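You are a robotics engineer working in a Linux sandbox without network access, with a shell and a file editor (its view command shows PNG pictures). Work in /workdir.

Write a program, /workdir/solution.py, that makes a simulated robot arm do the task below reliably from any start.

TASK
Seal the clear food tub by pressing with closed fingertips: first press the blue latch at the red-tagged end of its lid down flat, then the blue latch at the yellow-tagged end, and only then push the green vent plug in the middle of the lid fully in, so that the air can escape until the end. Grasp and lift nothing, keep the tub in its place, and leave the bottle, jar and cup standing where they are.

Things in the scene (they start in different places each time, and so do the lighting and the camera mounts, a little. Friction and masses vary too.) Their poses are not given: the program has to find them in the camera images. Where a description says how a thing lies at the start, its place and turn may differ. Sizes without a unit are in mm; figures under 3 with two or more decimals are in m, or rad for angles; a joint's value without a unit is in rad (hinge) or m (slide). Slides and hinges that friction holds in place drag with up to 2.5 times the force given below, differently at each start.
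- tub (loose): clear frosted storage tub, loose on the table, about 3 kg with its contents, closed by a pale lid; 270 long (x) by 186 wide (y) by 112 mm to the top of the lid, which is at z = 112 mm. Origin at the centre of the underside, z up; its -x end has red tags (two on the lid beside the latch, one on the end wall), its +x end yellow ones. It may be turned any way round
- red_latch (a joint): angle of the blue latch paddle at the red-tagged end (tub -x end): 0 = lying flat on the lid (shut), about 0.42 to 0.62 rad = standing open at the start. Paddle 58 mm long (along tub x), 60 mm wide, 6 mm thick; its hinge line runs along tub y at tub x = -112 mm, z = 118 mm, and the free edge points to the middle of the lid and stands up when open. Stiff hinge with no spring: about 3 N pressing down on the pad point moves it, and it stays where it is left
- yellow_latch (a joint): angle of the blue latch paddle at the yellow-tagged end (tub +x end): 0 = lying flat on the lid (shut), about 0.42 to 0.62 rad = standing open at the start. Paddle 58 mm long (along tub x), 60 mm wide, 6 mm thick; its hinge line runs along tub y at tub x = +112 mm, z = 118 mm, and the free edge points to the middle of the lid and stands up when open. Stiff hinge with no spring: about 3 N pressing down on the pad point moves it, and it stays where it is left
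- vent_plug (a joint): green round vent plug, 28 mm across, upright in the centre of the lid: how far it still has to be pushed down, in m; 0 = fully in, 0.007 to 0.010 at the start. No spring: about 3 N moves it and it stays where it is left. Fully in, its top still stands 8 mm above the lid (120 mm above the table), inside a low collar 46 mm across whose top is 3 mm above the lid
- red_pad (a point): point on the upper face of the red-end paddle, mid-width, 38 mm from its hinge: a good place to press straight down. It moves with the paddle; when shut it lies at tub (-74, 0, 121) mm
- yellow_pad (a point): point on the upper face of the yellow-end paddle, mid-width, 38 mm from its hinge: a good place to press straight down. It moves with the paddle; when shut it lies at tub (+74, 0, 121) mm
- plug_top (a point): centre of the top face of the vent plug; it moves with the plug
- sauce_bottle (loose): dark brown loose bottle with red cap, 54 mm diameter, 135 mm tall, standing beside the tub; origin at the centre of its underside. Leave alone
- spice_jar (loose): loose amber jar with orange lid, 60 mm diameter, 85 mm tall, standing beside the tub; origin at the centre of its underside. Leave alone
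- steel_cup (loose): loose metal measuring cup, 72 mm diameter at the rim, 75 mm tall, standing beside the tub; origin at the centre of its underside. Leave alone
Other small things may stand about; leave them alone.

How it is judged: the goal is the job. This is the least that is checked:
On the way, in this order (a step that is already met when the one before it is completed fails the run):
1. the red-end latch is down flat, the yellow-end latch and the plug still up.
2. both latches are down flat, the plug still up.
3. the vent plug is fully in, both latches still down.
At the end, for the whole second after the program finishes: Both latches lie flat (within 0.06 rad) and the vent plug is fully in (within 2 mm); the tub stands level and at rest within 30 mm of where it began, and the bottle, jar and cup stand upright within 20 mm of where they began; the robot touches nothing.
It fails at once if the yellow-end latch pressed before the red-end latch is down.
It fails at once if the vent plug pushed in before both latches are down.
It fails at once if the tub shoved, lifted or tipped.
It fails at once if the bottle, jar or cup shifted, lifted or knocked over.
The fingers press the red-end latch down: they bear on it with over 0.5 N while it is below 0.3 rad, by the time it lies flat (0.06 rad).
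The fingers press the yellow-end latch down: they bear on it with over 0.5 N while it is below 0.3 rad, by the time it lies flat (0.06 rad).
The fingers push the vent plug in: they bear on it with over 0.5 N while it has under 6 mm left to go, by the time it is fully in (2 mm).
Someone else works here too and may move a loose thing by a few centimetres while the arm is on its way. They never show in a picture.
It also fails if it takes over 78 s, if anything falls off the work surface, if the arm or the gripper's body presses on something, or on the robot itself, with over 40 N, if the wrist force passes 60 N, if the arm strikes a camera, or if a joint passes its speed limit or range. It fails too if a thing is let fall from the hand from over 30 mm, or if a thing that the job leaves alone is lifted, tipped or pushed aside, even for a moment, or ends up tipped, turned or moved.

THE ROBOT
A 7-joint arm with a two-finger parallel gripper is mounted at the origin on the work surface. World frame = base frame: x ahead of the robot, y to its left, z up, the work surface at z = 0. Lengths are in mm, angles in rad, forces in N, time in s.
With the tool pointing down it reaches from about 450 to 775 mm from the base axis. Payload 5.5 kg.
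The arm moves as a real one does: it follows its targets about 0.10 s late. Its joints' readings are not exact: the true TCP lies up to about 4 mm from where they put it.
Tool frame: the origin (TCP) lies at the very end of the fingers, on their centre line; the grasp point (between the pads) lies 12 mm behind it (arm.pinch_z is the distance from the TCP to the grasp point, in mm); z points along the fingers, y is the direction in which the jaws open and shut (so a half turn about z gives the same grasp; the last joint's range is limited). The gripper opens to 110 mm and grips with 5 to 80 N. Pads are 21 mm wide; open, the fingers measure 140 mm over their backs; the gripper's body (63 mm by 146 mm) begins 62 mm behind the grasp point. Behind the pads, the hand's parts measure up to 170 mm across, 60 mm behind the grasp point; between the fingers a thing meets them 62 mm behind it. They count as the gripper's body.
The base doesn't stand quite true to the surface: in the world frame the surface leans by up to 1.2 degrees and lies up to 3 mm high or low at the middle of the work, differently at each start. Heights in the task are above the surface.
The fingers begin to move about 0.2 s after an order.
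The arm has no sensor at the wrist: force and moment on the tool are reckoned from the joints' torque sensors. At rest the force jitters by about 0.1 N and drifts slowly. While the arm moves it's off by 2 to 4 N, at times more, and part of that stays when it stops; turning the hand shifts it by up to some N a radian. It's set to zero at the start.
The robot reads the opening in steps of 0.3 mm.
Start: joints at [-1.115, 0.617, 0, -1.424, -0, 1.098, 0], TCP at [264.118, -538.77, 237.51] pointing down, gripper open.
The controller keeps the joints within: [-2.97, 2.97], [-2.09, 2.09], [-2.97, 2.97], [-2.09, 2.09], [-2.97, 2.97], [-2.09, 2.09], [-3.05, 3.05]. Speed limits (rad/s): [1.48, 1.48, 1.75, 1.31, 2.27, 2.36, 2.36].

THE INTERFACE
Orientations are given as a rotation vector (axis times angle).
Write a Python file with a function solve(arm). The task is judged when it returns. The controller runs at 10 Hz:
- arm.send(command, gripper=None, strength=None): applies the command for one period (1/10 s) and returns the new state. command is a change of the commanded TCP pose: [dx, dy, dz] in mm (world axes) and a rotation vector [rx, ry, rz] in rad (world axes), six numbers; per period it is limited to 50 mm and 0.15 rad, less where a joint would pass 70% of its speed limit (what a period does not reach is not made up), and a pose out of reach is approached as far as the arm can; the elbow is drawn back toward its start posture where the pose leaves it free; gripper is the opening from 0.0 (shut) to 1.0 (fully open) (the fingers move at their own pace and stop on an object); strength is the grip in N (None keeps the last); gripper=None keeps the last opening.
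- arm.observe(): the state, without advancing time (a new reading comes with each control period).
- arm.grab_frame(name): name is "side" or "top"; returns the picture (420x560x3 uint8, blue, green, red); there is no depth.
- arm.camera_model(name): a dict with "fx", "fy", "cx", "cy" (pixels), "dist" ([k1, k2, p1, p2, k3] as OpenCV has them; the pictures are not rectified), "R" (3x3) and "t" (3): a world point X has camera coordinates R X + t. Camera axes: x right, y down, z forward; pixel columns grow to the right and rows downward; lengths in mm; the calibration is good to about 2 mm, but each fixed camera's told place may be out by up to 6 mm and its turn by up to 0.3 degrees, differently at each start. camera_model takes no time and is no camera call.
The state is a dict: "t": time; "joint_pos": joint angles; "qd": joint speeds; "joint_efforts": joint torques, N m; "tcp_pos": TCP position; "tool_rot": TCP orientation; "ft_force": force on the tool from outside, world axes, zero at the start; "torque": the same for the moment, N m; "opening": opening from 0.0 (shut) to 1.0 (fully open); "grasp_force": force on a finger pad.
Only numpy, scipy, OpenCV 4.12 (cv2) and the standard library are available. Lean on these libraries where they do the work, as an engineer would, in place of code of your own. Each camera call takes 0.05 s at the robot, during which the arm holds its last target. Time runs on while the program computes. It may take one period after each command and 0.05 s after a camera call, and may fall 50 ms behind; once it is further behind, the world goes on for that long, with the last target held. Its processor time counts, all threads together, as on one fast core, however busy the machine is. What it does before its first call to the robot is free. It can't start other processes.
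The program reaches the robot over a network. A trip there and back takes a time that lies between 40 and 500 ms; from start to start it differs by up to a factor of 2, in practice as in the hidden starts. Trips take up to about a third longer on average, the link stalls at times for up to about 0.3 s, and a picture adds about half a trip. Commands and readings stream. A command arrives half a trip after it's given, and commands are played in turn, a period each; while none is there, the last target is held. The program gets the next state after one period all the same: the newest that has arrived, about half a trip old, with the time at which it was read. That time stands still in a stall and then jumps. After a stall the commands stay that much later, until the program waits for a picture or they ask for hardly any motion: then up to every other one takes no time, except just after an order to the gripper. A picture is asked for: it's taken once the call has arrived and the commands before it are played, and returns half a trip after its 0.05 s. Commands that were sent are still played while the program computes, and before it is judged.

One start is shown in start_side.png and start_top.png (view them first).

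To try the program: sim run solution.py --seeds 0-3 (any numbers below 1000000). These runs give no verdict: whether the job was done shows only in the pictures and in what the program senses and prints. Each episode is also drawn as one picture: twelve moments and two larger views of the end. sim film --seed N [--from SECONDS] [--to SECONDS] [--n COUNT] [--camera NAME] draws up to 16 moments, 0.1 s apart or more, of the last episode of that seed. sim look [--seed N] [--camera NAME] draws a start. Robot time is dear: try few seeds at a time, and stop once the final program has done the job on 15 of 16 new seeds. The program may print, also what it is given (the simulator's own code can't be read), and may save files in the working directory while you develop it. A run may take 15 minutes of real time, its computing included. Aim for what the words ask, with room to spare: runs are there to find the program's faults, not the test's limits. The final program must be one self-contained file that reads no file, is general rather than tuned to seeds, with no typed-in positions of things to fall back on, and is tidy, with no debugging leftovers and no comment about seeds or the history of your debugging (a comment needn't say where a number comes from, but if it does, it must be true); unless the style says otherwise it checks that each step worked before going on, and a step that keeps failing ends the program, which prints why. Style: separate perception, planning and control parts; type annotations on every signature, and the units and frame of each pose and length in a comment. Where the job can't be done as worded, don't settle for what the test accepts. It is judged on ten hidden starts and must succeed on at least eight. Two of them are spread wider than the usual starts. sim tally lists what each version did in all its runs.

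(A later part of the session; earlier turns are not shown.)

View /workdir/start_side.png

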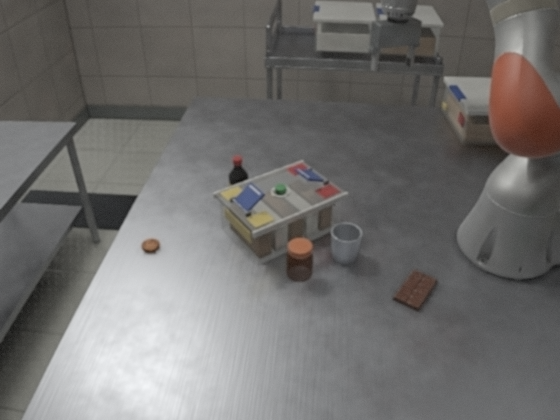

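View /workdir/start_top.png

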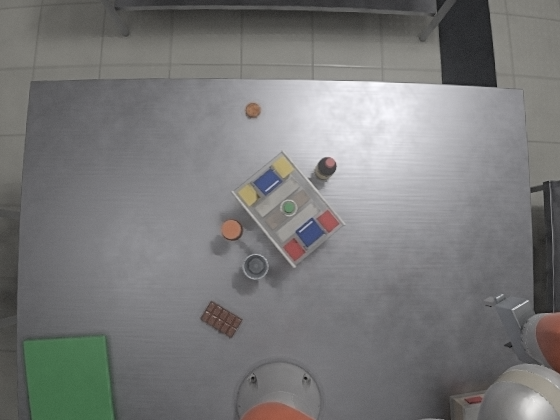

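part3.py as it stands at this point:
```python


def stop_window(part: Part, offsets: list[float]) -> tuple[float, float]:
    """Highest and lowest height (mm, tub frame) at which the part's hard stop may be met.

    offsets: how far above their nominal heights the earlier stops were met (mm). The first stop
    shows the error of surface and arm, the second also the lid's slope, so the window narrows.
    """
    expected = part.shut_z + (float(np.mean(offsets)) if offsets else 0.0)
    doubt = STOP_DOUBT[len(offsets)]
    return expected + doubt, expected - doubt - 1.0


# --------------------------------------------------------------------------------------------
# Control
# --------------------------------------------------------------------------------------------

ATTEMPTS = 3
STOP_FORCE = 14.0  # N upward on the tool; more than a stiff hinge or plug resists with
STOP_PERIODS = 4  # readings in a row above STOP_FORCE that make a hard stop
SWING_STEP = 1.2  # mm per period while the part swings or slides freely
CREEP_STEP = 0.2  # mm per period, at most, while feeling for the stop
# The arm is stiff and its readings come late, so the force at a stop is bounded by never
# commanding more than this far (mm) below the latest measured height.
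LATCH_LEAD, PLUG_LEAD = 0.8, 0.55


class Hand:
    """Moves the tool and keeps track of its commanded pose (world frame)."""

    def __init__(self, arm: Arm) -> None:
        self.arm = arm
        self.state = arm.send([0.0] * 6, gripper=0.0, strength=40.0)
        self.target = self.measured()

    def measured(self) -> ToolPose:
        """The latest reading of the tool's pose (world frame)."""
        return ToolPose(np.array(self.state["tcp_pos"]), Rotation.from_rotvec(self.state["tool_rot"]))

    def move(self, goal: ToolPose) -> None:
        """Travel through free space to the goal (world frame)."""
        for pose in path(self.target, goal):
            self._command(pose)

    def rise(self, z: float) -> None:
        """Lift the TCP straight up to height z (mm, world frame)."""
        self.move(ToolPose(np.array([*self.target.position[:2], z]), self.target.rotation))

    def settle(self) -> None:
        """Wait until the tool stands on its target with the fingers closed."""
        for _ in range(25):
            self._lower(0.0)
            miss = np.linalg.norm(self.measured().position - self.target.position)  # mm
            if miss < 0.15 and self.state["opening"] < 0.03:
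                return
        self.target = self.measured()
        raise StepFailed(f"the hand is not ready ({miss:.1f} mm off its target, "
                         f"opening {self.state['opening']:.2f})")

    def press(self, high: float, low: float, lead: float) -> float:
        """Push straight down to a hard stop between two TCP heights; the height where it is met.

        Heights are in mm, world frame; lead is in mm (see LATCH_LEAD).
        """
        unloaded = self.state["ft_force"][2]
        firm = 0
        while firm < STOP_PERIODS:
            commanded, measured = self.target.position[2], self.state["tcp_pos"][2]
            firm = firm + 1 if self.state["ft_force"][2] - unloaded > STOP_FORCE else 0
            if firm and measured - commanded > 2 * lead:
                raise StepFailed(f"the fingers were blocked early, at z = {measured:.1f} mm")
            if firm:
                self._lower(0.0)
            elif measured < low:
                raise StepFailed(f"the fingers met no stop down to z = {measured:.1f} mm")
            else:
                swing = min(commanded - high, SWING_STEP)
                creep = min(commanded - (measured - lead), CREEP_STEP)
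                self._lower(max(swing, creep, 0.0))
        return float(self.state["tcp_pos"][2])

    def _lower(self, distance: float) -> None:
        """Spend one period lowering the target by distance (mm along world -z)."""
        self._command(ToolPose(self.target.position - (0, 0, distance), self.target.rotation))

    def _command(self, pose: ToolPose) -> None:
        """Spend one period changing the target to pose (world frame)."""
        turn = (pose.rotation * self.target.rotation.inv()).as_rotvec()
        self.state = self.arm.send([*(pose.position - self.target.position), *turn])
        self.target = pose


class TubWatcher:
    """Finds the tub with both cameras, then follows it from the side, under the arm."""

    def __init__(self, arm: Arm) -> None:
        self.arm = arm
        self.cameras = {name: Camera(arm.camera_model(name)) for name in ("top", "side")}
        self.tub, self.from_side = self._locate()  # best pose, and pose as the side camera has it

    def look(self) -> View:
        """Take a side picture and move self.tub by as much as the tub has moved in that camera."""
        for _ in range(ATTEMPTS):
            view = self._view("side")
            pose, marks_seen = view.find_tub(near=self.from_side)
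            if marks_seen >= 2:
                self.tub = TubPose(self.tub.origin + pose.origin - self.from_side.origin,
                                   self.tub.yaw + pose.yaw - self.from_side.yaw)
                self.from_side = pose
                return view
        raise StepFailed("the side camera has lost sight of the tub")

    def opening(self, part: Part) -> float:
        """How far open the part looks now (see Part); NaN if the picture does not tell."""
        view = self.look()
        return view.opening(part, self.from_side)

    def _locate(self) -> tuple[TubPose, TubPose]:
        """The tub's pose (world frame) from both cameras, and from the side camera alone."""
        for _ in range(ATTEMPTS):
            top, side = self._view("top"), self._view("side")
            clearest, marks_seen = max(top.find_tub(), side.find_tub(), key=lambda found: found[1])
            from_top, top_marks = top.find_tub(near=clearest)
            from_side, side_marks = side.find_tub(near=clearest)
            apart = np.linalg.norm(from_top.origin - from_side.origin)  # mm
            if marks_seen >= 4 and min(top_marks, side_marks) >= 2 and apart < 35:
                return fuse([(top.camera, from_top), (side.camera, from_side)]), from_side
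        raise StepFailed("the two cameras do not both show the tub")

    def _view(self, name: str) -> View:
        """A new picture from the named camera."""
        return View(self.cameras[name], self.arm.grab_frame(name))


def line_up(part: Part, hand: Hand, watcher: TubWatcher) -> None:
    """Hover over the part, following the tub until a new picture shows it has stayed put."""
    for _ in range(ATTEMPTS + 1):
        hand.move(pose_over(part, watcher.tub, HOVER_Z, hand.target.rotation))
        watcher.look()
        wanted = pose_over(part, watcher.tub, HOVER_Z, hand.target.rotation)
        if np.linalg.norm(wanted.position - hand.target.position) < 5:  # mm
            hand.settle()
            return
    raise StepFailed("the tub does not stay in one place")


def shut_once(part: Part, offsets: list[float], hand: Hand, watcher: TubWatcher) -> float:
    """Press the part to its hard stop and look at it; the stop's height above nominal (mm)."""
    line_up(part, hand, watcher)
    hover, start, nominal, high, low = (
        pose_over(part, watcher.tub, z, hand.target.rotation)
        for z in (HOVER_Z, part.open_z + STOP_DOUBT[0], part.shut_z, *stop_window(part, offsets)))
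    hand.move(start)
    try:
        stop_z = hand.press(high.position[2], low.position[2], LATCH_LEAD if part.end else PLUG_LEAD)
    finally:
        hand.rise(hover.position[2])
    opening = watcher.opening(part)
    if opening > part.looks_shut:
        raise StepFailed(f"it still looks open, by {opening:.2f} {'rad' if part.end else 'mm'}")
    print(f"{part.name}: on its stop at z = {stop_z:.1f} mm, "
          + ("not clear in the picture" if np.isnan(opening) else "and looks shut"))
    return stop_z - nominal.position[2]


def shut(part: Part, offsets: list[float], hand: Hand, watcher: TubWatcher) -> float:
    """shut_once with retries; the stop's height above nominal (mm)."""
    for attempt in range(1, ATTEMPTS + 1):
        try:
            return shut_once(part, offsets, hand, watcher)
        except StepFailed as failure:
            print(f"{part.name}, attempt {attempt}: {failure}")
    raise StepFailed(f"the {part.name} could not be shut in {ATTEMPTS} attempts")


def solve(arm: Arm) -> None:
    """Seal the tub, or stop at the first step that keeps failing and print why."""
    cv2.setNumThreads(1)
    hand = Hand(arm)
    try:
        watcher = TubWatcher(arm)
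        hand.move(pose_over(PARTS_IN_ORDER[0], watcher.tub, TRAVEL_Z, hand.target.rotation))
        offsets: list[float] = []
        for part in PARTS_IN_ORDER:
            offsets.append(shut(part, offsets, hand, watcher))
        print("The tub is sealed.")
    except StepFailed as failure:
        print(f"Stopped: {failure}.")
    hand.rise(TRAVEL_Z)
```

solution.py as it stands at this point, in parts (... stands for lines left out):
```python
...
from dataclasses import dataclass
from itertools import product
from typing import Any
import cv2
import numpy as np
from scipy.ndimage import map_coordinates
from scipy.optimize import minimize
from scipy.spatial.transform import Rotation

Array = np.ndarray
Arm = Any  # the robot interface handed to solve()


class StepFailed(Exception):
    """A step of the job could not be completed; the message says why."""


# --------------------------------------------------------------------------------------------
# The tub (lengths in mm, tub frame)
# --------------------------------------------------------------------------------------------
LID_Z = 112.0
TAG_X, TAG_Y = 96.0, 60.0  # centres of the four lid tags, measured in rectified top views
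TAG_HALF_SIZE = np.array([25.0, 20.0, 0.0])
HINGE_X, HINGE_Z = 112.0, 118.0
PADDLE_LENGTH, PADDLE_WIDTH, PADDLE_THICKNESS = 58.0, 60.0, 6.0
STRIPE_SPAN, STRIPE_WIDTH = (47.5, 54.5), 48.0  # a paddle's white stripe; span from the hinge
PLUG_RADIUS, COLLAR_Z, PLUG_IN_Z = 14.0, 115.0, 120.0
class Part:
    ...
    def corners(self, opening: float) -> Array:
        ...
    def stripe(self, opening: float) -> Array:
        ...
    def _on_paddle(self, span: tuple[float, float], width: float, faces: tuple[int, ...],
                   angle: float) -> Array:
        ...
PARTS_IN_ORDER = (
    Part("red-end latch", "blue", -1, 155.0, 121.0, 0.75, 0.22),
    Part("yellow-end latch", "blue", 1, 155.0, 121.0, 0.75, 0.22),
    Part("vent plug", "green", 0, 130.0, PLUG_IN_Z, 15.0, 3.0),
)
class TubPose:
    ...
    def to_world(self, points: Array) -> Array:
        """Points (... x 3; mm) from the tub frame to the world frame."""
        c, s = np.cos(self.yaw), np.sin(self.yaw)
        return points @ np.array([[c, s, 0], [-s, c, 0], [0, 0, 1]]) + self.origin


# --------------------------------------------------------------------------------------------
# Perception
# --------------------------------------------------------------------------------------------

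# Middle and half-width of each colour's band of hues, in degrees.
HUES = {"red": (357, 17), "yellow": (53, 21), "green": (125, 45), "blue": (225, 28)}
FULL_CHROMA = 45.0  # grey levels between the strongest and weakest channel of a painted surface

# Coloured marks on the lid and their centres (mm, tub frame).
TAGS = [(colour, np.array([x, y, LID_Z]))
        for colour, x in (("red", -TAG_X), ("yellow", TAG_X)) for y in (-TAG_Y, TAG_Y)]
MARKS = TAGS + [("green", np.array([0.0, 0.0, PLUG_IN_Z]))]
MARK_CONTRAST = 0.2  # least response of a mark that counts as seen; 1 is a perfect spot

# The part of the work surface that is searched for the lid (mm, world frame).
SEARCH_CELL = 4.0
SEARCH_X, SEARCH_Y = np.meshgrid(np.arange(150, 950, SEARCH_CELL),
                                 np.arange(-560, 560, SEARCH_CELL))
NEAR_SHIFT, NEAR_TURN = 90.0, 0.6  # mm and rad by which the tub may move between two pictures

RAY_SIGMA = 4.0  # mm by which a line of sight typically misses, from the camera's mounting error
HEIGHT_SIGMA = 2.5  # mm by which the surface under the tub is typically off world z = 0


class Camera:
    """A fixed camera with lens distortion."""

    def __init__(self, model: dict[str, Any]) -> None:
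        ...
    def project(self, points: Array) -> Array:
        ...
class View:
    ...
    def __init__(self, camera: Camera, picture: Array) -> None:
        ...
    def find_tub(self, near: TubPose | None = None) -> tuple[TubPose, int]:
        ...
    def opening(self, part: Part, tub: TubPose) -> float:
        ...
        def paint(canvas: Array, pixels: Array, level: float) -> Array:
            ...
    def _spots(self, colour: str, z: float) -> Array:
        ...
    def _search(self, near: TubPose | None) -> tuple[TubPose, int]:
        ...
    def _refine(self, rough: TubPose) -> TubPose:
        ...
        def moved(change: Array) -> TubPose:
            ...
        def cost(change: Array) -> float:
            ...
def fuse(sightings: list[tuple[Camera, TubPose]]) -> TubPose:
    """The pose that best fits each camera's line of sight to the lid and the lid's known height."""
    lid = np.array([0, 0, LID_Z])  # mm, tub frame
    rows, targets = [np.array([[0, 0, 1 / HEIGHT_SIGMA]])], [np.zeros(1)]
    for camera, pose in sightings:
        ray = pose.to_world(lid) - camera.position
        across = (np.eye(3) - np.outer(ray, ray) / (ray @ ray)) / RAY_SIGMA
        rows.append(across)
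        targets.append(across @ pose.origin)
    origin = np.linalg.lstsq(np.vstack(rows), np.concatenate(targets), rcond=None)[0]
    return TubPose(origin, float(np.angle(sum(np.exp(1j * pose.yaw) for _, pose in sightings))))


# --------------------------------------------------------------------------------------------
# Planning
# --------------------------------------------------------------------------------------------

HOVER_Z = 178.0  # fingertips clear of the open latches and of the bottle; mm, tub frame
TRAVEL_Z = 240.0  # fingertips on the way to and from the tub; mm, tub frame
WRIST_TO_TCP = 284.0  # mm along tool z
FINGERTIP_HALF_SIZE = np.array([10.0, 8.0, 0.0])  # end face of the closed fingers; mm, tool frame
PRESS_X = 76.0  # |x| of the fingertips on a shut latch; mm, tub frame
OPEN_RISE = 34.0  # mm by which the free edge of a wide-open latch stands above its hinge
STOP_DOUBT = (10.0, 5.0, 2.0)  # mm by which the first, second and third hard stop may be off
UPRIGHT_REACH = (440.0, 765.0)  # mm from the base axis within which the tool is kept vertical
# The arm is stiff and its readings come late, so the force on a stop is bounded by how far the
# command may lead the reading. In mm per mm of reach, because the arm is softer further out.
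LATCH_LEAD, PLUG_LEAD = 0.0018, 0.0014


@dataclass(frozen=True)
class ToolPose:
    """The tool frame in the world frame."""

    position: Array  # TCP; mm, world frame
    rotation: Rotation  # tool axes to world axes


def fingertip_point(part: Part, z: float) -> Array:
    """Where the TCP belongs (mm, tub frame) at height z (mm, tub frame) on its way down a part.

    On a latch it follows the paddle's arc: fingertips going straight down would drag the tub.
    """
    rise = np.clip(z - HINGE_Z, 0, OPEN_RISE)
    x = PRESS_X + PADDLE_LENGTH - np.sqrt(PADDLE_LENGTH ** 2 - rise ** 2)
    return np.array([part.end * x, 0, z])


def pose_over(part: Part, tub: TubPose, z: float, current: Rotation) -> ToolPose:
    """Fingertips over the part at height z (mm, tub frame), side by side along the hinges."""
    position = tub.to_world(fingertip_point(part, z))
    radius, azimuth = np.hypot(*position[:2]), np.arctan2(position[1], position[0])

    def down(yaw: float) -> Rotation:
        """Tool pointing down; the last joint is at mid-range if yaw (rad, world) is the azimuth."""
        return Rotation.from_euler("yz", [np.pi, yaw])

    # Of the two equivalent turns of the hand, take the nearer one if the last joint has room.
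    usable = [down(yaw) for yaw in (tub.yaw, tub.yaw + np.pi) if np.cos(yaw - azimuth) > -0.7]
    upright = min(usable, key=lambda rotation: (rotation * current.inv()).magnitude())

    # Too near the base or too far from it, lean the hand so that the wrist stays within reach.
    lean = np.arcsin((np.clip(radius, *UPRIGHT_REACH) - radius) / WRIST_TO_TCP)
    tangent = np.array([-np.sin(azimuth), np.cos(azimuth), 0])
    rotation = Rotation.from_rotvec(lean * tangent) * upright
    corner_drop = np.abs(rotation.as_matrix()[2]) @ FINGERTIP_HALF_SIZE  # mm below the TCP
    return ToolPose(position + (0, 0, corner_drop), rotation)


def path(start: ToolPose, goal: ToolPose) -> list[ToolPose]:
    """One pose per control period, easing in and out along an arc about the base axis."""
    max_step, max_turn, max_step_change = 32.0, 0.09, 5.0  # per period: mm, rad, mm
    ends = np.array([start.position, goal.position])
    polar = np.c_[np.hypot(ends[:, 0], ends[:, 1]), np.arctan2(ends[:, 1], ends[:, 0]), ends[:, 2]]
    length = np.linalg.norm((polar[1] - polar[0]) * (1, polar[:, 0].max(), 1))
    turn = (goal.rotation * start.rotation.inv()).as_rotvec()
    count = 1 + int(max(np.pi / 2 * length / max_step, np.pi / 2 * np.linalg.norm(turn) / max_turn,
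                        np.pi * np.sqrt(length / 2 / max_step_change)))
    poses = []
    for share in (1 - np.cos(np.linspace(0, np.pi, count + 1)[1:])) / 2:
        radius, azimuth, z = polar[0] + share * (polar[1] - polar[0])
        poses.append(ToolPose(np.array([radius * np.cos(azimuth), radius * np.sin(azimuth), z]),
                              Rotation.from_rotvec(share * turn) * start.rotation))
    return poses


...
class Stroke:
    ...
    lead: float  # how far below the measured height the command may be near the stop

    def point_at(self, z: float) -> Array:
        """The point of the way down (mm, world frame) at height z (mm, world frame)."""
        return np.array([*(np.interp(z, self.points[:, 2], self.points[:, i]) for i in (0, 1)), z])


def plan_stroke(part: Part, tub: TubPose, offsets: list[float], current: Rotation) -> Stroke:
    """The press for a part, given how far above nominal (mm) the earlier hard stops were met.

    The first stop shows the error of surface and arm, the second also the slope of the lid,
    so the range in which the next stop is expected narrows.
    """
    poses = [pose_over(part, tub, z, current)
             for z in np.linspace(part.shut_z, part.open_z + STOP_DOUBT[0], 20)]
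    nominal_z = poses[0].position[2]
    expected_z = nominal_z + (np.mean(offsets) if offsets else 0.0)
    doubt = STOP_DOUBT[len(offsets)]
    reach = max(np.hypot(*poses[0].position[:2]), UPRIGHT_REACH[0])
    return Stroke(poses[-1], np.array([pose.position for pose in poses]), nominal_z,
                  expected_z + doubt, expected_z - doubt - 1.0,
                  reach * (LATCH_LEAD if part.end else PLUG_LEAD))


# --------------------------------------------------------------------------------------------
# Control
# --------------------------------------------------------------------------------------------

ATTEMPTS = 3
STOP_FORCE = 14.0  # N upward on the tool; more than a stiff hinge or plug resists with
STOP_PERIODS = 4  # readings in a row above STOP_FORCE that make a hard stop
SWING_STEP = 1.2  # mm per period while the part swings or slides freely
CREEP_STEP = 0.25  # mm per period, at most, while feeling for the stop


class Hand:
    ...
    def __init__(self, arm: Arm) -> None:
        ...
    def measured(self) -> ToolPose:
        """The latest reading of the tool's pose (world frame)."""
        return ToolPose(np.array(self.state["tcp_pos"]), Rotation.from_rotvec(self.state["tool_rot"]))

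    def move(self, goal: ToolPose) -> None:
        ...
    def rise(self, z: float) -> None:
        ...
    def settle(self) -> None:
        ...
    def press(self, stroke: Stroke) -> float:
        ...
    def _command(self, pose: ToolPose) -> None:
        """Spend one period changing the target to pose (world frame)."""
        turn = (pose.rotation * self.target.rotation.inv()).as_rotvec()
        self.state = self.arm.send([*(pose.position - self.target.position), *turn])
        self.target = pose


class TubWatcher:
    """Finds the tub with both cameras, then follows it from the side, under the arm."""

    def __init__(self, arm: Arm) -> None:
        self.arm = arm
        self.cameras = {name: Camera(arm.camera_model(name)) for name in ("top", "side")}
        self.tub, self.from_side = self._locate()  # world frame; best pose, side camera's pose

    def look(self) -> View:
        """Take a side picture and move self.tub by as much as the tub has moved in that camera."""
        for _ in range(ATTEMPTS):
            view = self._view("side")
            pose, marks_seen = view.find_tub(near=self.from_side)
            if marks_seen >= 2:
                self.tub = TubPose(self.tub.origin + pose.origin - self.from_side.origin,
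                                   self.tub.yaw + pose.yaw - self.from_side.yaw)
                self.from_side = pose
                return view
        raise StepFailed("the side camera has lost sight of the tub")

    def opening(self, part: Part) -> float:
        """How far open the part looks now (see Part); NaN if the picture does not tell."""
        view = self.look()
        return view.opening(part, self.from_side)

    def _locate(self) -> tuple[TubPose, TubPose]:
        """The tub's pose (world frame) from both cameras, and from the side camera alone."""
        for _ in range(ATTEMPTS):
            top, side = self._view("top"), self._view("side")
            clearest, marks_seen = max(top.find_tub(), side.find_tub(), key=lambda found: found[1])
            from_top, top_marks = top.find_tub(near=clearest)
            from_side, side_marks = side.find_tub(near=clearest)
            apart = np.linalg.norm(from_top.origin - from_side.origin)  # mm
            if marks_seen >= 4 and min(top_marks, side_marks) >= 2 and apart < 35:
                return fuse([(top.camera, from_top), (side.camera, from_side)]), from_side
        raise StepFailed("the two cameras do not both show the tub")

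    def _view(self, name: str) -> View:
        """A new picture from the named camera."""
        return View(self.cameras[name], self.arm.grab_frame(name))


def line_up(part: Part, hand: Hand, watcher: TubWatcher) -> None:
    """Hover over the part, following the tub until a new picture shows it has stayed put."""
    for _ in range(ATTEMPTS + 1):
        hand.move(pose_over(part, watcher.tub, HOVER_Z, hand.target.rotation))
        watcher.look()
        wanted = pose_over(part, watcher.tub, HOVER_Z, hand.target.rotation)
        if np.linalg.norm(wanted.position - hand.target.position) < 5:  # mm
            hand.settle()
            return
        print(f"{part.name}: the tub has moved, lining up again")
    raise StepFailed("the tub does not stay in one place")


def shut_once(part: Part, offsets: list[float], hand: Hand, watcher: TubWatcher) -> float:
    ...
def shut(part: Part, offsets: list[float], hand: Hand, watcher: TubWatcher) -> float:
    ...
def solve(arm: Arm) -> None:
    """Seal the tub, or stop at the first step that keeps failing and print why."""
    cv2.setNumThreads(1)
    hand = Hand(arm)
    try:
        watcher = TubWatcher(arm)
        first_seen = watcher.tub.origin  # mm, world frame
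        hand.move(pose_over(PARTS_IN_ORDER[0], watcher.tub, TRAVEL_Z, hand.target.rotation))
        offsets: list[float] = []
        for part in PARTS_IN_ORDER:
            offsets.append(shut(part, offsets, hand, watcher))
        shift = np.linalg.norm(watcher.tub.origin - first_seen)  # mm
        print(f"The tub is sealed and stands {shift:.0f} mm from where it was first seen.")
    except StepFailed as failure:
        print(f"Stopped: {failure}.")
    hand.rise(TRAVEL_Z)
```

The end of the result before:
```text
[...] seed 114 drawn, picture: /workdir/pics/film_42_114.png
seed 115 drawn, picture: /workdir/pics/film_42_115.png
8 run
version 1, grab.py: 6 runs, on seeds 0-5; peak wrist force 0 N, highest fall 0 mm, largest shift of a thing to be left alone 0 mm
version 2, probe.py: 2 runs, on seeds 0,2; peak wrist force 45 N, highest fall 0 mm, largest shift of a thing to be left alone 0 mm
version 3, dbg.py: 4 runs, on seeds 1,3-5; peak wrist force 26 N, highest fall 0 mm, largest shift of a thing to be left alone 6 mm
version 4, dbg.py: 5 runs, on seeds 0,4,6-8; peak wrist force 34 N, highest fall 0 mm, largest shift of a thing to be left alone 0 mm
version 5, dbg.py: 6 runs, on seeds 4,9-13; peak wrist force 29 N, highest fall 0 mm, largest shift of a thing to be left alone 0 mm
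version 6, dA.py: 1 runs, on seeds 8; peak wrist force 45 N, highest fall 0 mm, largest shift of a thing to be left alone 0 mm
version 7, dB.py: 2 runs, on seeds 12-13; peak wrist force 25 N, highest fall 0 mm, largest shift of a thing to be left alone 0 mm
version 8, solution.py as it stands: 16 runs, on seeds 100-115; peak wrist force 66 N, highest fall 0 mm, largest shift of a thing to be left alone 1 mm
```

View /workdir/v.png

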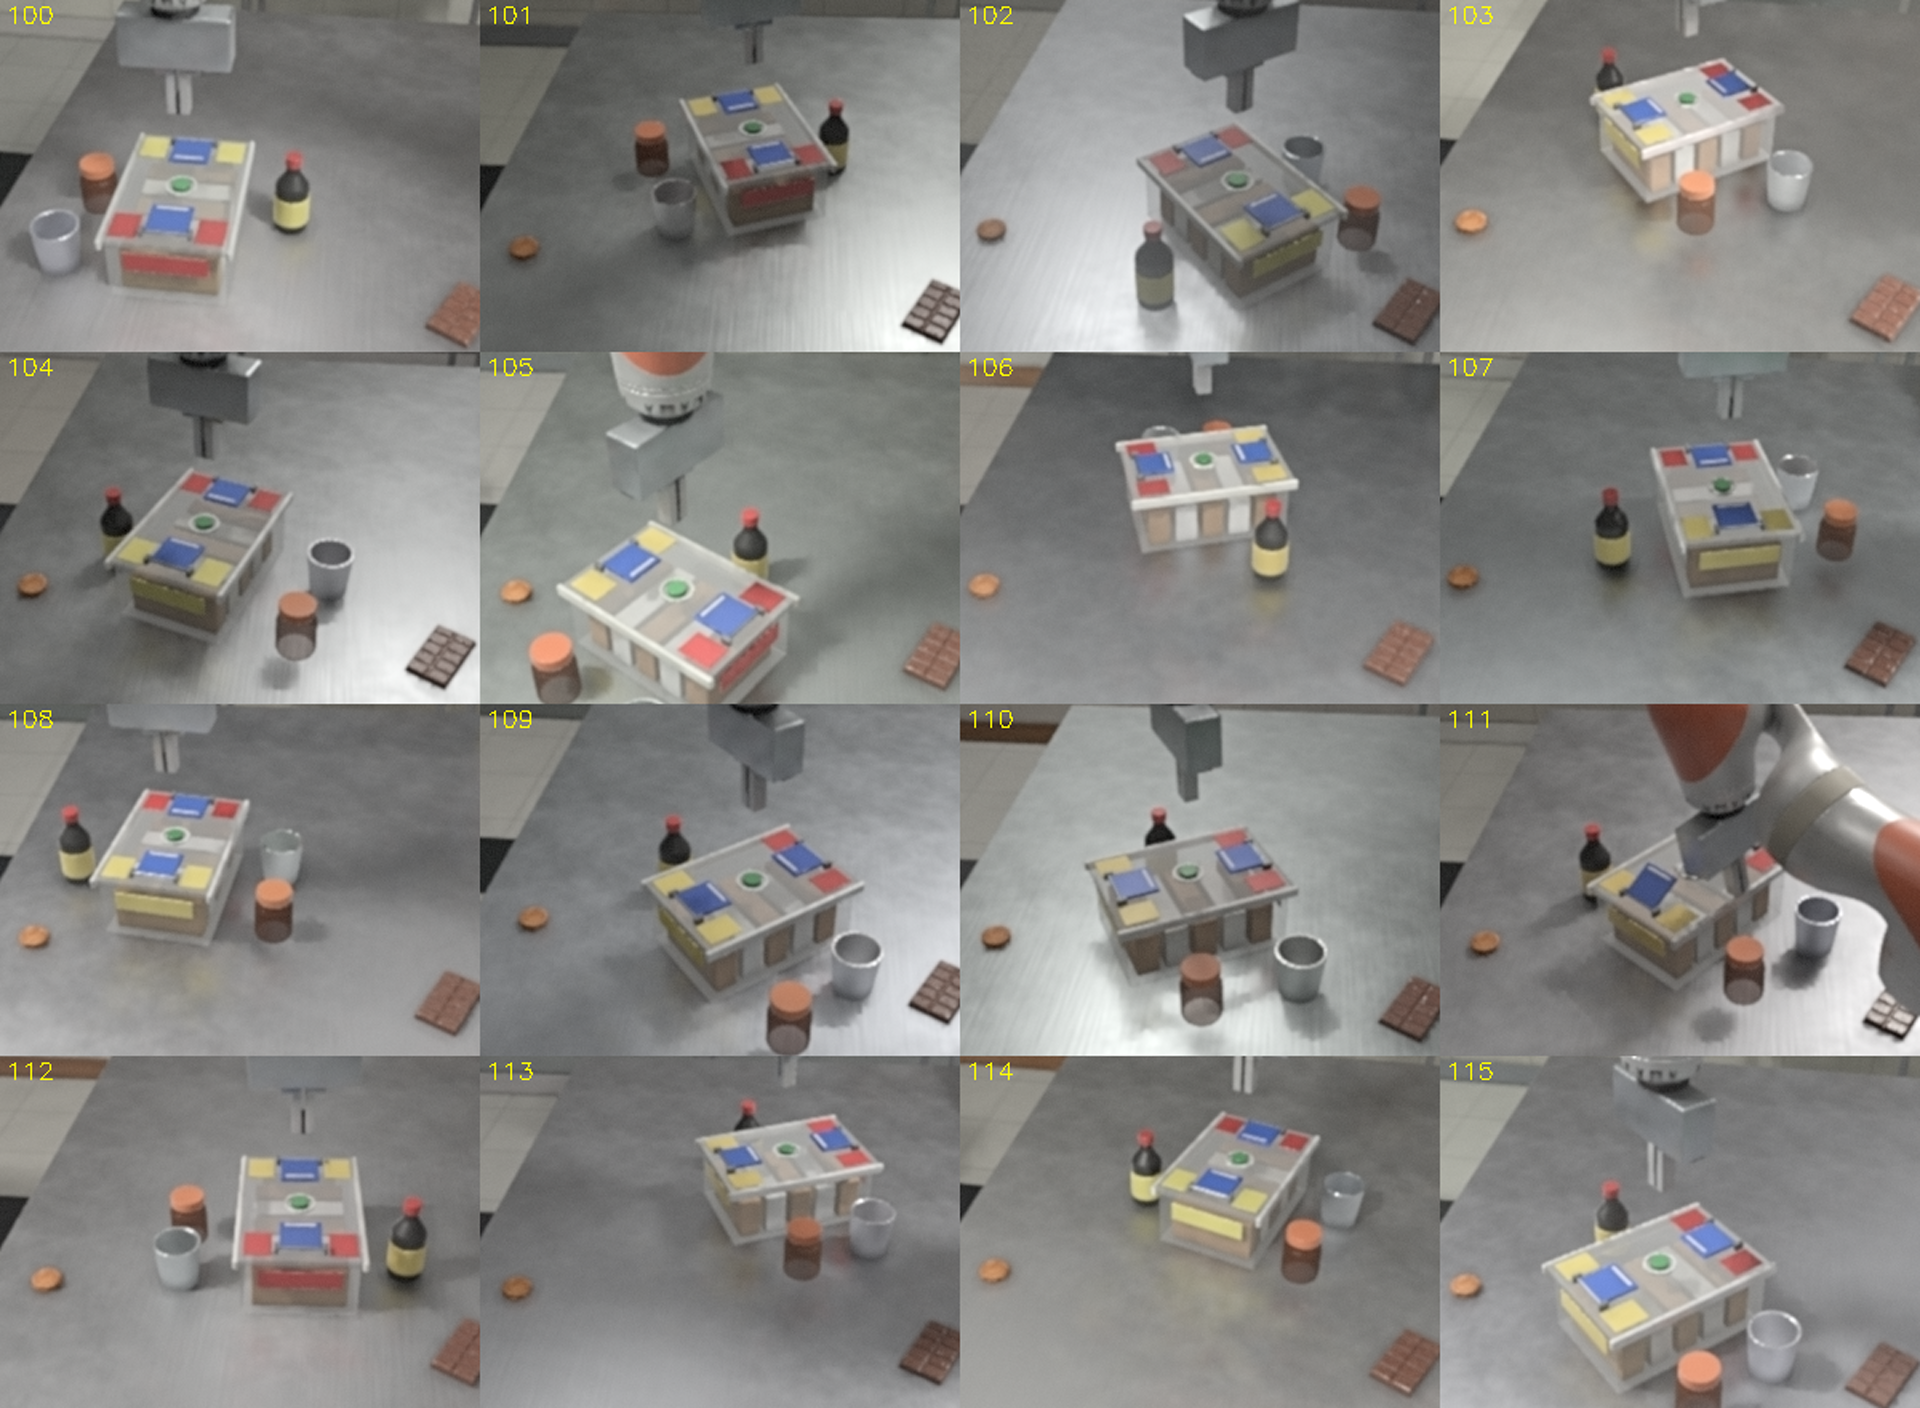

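```bash
cd /workdir; sim film --seed 111 --from 19.5 --to 23.6 --n 6 --camera side; cp $(ls -t pics/part_*_111.png | head -1) v.png
```

View /workdir/v.png

```text
picture: /workdir/pics/part_3_111.png
```

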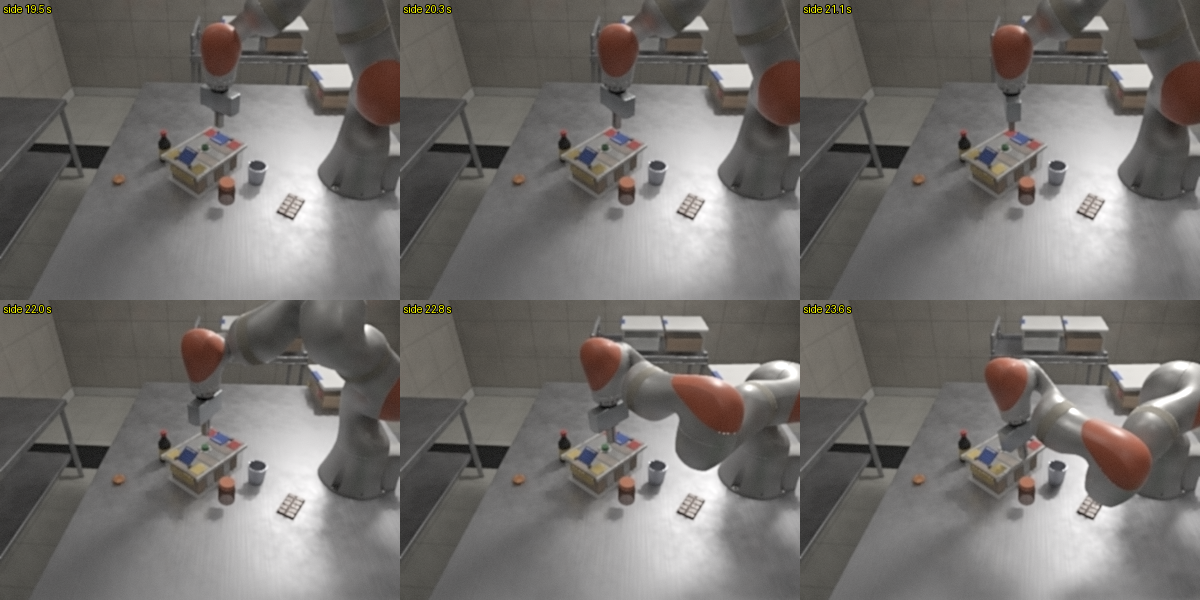

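```bash
cd /workdir; python3 - <<'E'
s=open('solution.py').read()
def rep(a,b):
    global s
    assert a in s,a
    s=s.replace(a,b)
rep('''# tool axes to world axes
''','''# tool axes to world axes

    def polar(self) -> Array:
        """The TCP's radius (mm), azimuth (rad) and height (mm) about the world z axis."""
        x, y, z = self.position
        return np.array([np.hypot(x, y), np.arctan2(y, x), z])

    def in_arm_plane(self) -> Rotation:
        """The rotation less the azimuth: what is left for the wrist once the base has turned."""
        return Rotation.from_euler("z", -self.polar()[1]) * self.rotation

    def wrist_turn_to(self, other: "ToolPose") -> Rotation:
        """The turn from this pose to the other, in the frame that turns with the base joint."""
        return other.in_arm_plane() * self.in_arm_plane().inv()
''')
rep('current: Rotation','current: ToolPose');rep('hand.target.rotation)','hand.target)')
a=s.index('    radius, azimuth = np.hypot(*position');b=s.index('    # Too near the base')
s=s[:a]+'''
    # Of the two equivalent turns of the hand, take the one that turns the last joint least.
    options = [ToolPose(position, Rotation.from_euler("yz", [np.pi, tub.yaw + half_turn]))
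               for half_turn in (0, np.pi)]
    upright = min(options, key=lambda option: current.wrist_turn_to(option).magnitude())
    radius, azimuth, _ = upright.polar()

'''+s[b:]
rep('* upright\n','* upright.rotation\n')
a=s.index('    ends = np.array([start');b=s.index('    count = 1 +')
s=s[:a]+'''    polar = np.array([start.polar(), goal.polar()])
    length = np.linalg.norm((polar[1] - polar[0]) * (1, polar[:, 0].max(), 1))  # mm
    turn = start.wrist_turn_to(goal).as_rotvec()
'''+s[b:]
rep('''        poses.append(ToolPose(np.array([radius * np.cos(azimuth), radius * np.sin(azimuth), z]),
                              Rotation.from_rotvec(share * turn) * start.rotation))''','''        base = Rotation.from_euler("z", azimuth)
        poses.append(ToolPose(base.apply([radius, 0, z]),
                              base * Rotation.from_rotvec(share * turn) * start.in_arm_plane()))''')
rep('32.0, 0.09, 5.0','32.0, 0.08, 5.0')
rep('np.hypot(*poses[0].position[:2])','poses[0].polar()[0]')
rep('''        return ToolPose(np.array(self.state["tcp_pos"]), Rotation''','''        return ToolPose(np.array(self.state["tcp_pos"]),
                        Rotation''')
a=s.index('    def look(self)');b=s.index('    def _locate')
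s=s[:a]+'''    def look(self) -> tuple[View, TubPose]:
        """A new side picture and the tub's pose (world frame) in it; self.tub follows any move."""
        centres = np.array([centre for _, centre in MARKS])  # mm, tub frame
        for _ in range(ATTEMPTS):
            view = self._view("side")
            pose, marks_seen = view.find_tub(near=self.from_side)
            if marks_seen < 2:
                continue
            shifts = pose.to_world(centres) - self.from_side.to_world(centres)  # mm, world frame
            if np.linalg.norm(shifts, axis=1).max() > LEAST_MOVE:
                self.tub = TubPose(self.tub.origin + pose.origin - self.from_side.origin,
                                   self.tub.yaw + pose.yaw - self.from_side.yaw)
                self.from_side = pose
            return view, pose
        raise StepFailed("the side camera has lost sight of the tub")

    def opening(self, part: Part) -> float:
        """How far open the part looks now (see Part); NaN if the picture does not tell."""
        view, pose = self.look()
        return view.opening(part, pose)

'''+s[b:]
rep('''between two pictures
''','''between two pictures
LEAST_MOVE = 8.0  # mm; partly hidden tags can make a tub at rest seem to shift by less than this
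''')
# the watcher belongs with perception
a=s.index('class TubWatcher');b=s.index('def line_up');w=s[a:b];s=s[:a]+s[b:]
i=s.rindex('# ----',0,s.index('# Planning'));s=s[:i]+w+s[i:]
rep('ATTEMPTS = 3\n','');rep('handed to solve()\n','handed to solve()\n\nATTEMPTS = 3  # tries at a step before the program gives up\n')
rep('''        first_seen = watcher.tub.origin  # mm, world frame
''','')
a=s.index('        shift = np.linalg.norm(watcher');b=s.index('    except',a);s=s[:a]+'        print("The tub is sealed.")\n'+s[b:]
open('solution.py','w').write(s)
E
cat > t6.py <<'E'
from solution import *
mx=np.zeros(4)
for x,y,yaw in product((400,550,720),(-300,0,300),np.arange(-3.14,3.14,.1)):
    cur=ToolPose(np.array([264.1,-538.8,237.5]),Rotation.from_rotvec([1.6614,2.6647,0]));t=TubPose(np.array([x,y,0.]),yaw)
    for i,(p,z) in enumerate([(PARTS_IN_ORDER[0],240)]+[(p,178) for p in PARTS_IN_ORDER]):
        g=pose_over(p,t,z,cur);tot=(g.rotation*cur.rotation.inv()).magnitude()*(i>0)
        for q in path(cur,g):
            v=-q.in_arm_plane().as_matrix()[:,0]
            mx=np.maximum(mx,[abs(np.arctan2(v[1],v[0])),(q.rotation*cur.rotation.inv()).magnitude(),np.linalg.norm(q.position-cur.position),tot]);cur=q
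        assert (g.rotation*cur.rotation.inv()).magnitude()<1e-6
print('max |q7|, turn/period, step/period, turn between parts',mx)
E
python3 t6.py; awk 'length>100' solution.py
cat solution.py > dA.py; cat >> dA.py <<'E'
_l=TubWatcher._locate
TubWatcher._locate=lambda self:[TubPose(p.origin+(-35,35,0),p.yaw-.25) for p in _l(self)]
E
sim run solution.py --seeds 111; sim run dA.py --seeds 112
```

```text
max |q7|, turn/period, step/period, turn between parts [ 1.98190687  0.12935493 31.81989363  0.46365484]
seed 111: ran (42.56 s, 0.17 s of it while the program computed)
  peaks (forces smoothed over 0.04 s; joint_speed as a share of its limit): {'wrist_N': 28.25, 'joint_speed': 0.3}
  printed:
    red-end latch: on its stop at z = 124.2 mm, and looks shut
    yellow-end latch: on its stop at z = 123.1 mm, and looks shut
    vent plug: on its stop at z = 122.9 mm, and looks shut
    The tub is sealed.
seed 111 drawn, picture: /workdir/pics/film_43_111.png
1 run
seed 112: ran (53.83 s, 0.17 s of it while the program computed)
  peaks (forces smoothed over 0.04 s; joint_speed as a share of its limit): {'wrist_N': 28.14, 'joint_speed': 0.29}
  printed:
    red-end latch: the tub has moved, lining up again
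    red-end latch: on its stop at z = 117.4 mm, and looks shut
    yellow-end latch: on its stop at z = 118.7 mm, and looks shut
    vent plug: on its stop at z = 117.3 mm, and looks shut
    The tub is sealed.
seed 112 drawn, picture: /workdir/pics/film_44_112.png
1 run
```

```bash
cd /workdir; sim run solution.py --seeds 200-207 | grep -v -e drawn -e printed:
```

```text
seed 200: ran (42.87 s, 0.19 s of it while the program computed)
  peaks (forces smoothed over 0.04 s; joint_speed as a share of its limit): {'wrist_N': 21.68, 'joint_speed': 0.43}
    red-end latch: on its stop at z = 122.2 mm, and looks shut
    yellow-end latch: on its stop at z = 124.0 mm, and looks shut
    vent plug: on its stop at z = 122.3 mm, and looks shut
    The tub is sealed.
seed 201: ran (46.68 s, 0.17 s of it while the program computed)
  peaks (forces smoothed over 0.04 s; joint_speed as a share of its limit): {'wrist_N': 30.04, 'joint_speed': 0.49}
    red-end latch: on its stop at z = 120.8 mm, and looks shut
    yellow-end latch: on its stop at z = 118.8 mm, and looks shut
    vent plug: on its stop at z = 119.1 mm, and looks shut
    The tub is sealed.
seed 202: ran (41.49 s, 0.18 s of it while the program computed)
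  peaks (forces smoothed over 0.04 s; joint_speed as a share of its limit): {'wrist_N': 28.76, 'joint_speed': 0.26}
    red-end latch: on its stop at z = 118.8 mm, and looks shut
    yellow-end latch: on its stop at z = 119.5 mm, and looks shut
    vent plug: on its stop at z = 118.5 mm, and looks shut
    The tub is sealed.
seed 203: ran (45.4 s, 0.18 s of it while the program computed)
  peaks (forces smoothed over 0.04 s; joint_speed as a share of its limit): {'wrist_N': 26.64, 'joint_speed': 0.48}
    red-end latch: on its stop at z = 122.8 mm, and looks shut
    yellow-end latch: on its stop at z = 124.0 mm, and looks shut
    vent plug: on its stop at z = 122.6 mm, and looks shut
    The tub is sealed.
seed 204: ran (44.74 s, 0.17 s of it while the program computed)
  peaks (forces smoothed over 0.04 s; joint_speed as a share of its limit): {'wrist_N': 25.57, 'joint_speed': 0.49}
    red-end latch: on its stop at z = 123.7 mm, and looks shut
    yellow-end latch: on its stop at z = 123.9 mm, and looks shut
    vent plug: on its stop at z = 123.1 mm, and looks shut
    The tub is sealed.
seed 205: ran (40.05 s, 0.17 s of it while the program computed)
  peaks (forces smoothed over 0.04 s; joint_speed as a share of its limit): {'wrist_N': 28.28, 'joint_speed': 0.52}
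    red-end latch: on its stop at z = 122.0 mm, and looks shut
    yellow-end latch: on its stop at z = 120.7 mm, and looks shut
    vent plug: on its stop at z = 120.7 mm, and looks shut
    The tub is sealed.
seed 206: ran (40.75 s, 0.17 s of it while the program computed)
  peaks (forces smoothed over 0.04 s; joint_speed as a share of its limit): {'wrist_N': 24.56, 'joint_speed': 0.34}
    red-end latch: on its stop at z = 120.3 mm, and looks shut
    yellow-end latch: on its stop at z = 120.1 mm, and looks shut
    vent plug: on its stop at z = 119.5 mm, and looks shut
    The tub is sealed.
seed 207: ran (43.23 s, 0.17 s of it while the program computed)
  peaks (forces smoothed over 0.04 s; joint_speed as a share of its limit): {'wrist_N': 29.88, 'joint_speed': 0.5}
    red-end latch: on its stop at z = 122.7 mm, and looks shut
    yellow-end latch: on its stop at z = 124.9 mm, and looks shut
    vent plug: on its stop at z = 123.1 mm, and looks shut
    The tub is sealed.
8 run
```

```bash
cd /workdir; sim run solution.py --seeds 208-215 | grep -v -e drawn -e printed:; sim tally | tail -4; python3 - <<'E'
import cv2,numpy as np,glob
T=[]
for s in range(200,216):
    a=cv2.imread(glob.glob(f'/workdir/pics/film_*_{s}.png')[0])[-450:,600:][120:340,150:450].copy();cv2.putText(a,str(s),(3,14),0,.5,(0,255,255));T.append(a)
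cv2.imwrite('/workdir/v.png',cv2.resize(np.vstack([np.hstack(T[i:i+4]) for i in range(0,16,4)]),None,fx=1.6,fy=1.6,interpolation=2))
E
```

View /workdir/v.png

```text
seed 208: ran (42.13 s, 0.19 s of it while the program computed)
  peaks (forces smoothed over 0.04 s; joint_speed as a share of its limit): {'wrist_N': 29.89, 'joint_speed': 0.23}
    red-end latch: on its stop at z = 122.3 mm, and looks shut
    yellow-end latch: on its stop at z = 123.5 mm, and looks shut
    vent plug: on its stop at z = 122.2 mm, and looks shut
    The tub is sealed.
seed 209: ran (43.58 s, 0.18 s of it while the program computed)
  peaks (forces smoothed over 0.04 s; joint_speed as a share of its limit): {'wrist_N': 29.49, 'joint_speed': 0.27}
    red-end latch: on its stop at z = 122.7 mm, and looks shut
    yellow-end latch: on its stop at z = 124.2 mm, and looks shut
    vent plug: on its stop at z = 122.8 mm, and looks shut
    The tub is sealed.
seed 210: ran (39.45 s, 0.18 s of it while the program computed)
  peaks (forces smoothed over 0.04 s; joint_speed as a share of its limit): {'wrist_N': 31.43, 'joint_speed': 0.46}
    red-end latch: on its stop at z = 121.0 mm, and looks shut
    yellow-end latch: on its stop at z = 120.5 mm, and looks shut
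    vent plug: on its stop at z = 120.0 mm, and looks shut
    The tub is sealed.
seed 211: ran (43.28 s, 0.18 s of it while the program computed)
  peaks (forces smoothed over 0.04 s; joint_speed as a share of its limit): {'wrist_N': 26.68, 'joint_speed': 0.44}
    red-end latch: on its stop at z = 119.1 mm, and looks shut
    yellow-end latch: on its stop at z = 120.3 mm, and looks shut
    vent plug: on its stop at z = 119.0 mm, and looks shut
    The tub is sealed.
seed 212: ran (37.52 s, 0.17 s of it while the program computed)
  peaks (forces smoothed over 0.04 s; joint_speed as a share of its limit): {'wrist_N': 24.94, 'joint_speed': 0.33}
    red-end latch: on its stop at z = 124.6 mm, and looks shut
    yellow-end latch: on its stop at z = 123.7 mm, and looks shut
    vent plug: on its stop at z = 123.4 mm, and looks shut
    The tub is sealed.
seed 213: ran (50.42 s, 0.17 s of it while the program computed)
  peaks (forces smoothed over 0.04 s; joint_speed as a share of its limit): {'wrist_N': 27.47, 'joint_speed': 0.36}
    red-end latch: on its stop at z = 123.3 mm, and looks shut
    yellow-end latch: on its stop at z = 121.9 mm, and looks shut
    vent plug: on its stop at z = 121.9 mm, and looks shut
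    The tub is sealed.
seed 214: ran (37.08 s, 0.18 s of it while the program computed)
  peaks (forces smoothed over 0.04 s; joint_speed as a share of its limit): {'wrist_N': 21.64, 'joint_speed': 0.42}
    red-end latch: on its stop at z = 123.5 mm, and looks shut
    yellow-end latch: on its stop at z = 123.2 mm, and looks shut
    vent plug: on its stop at z = 122.6 mm, and looks shut
    The tub is sealed.
seed 215: ran (38.72 s, 0.2 s of it while the program computed)
  peaks (forces smoothed over 0.04 s; joint_speed as a share of its limit): {'wrist_N': 27.61, 'joint_speed': 0.44}
    red-end latch: on its stop at z = 122.7 mm, and looks shut
    yellow-end latch: on its stop at z = 123.2 mm, and looks shut
    vent plug: on its stop at z = 122.3 mm, and looks shut
    The tub is sealed.
8 run
version 7, dB.py: 2 runs, on seeds 12-13; peak wrist force 25 N, highest fall 0 mm, largest shift of a thing to be left alone 0 mm
version 8, solution.py: 16 runs, on seeds 100-115; peak wrist force 66 N, highest fall 0 mm, largest shift of a thing to be left alone 1 mm
version 9, solution.py as it stands: 17 runs, on seeds 111,200-215; peak wrist force 31 N, highest fall 0 mm, largest shift of a thing to be left alone 0 mm
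version 10, dA.py: 1 runs, on seeds 112; peak wrist force 28 N, highest fall 0 mm, largest shift of a thing to be left alone 0 mm
```

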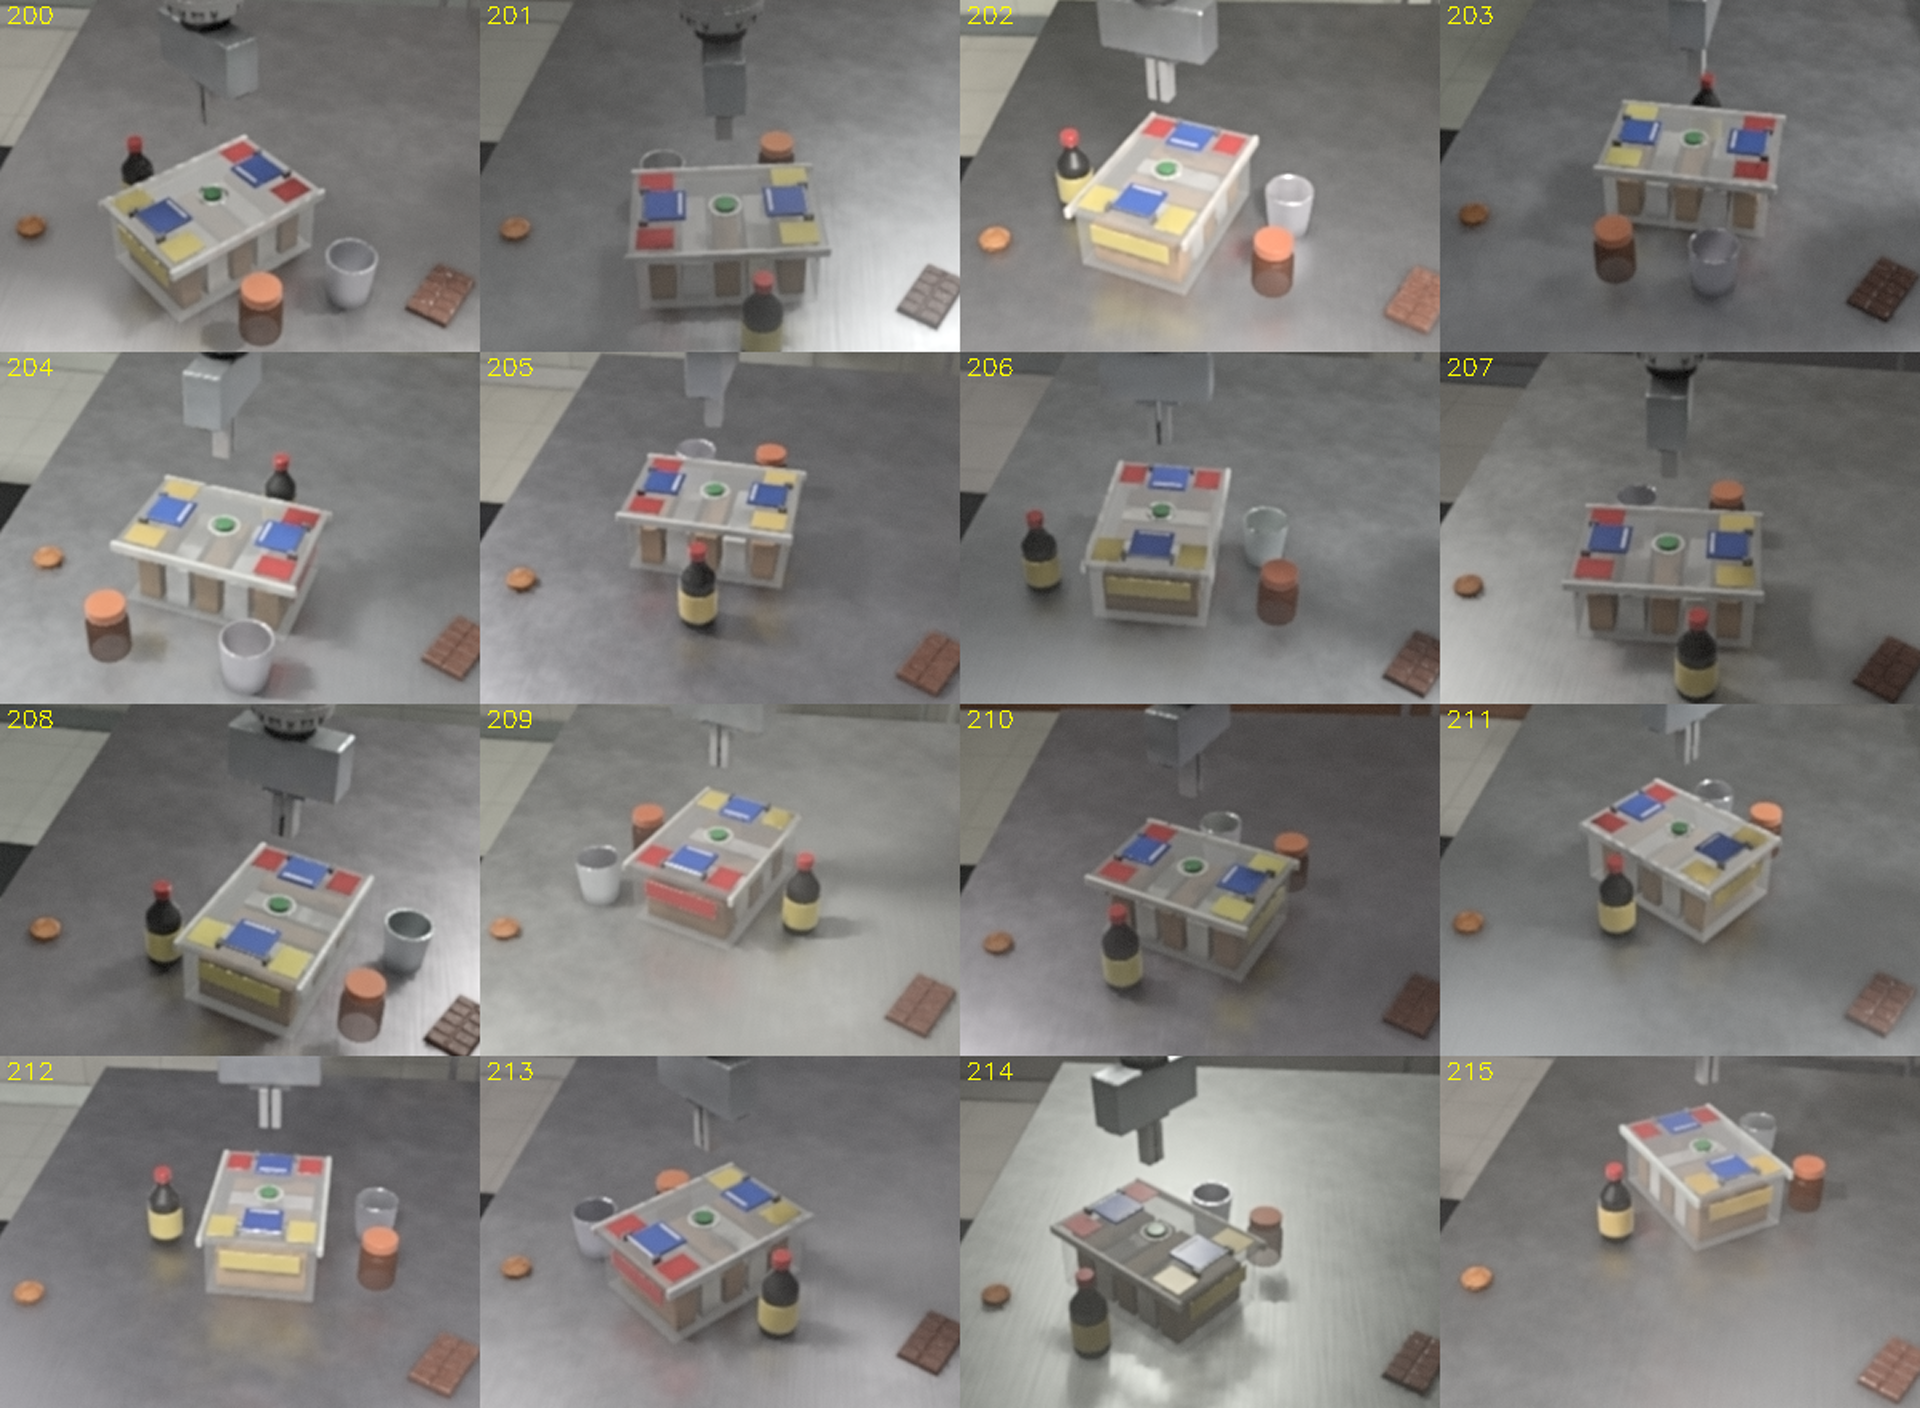

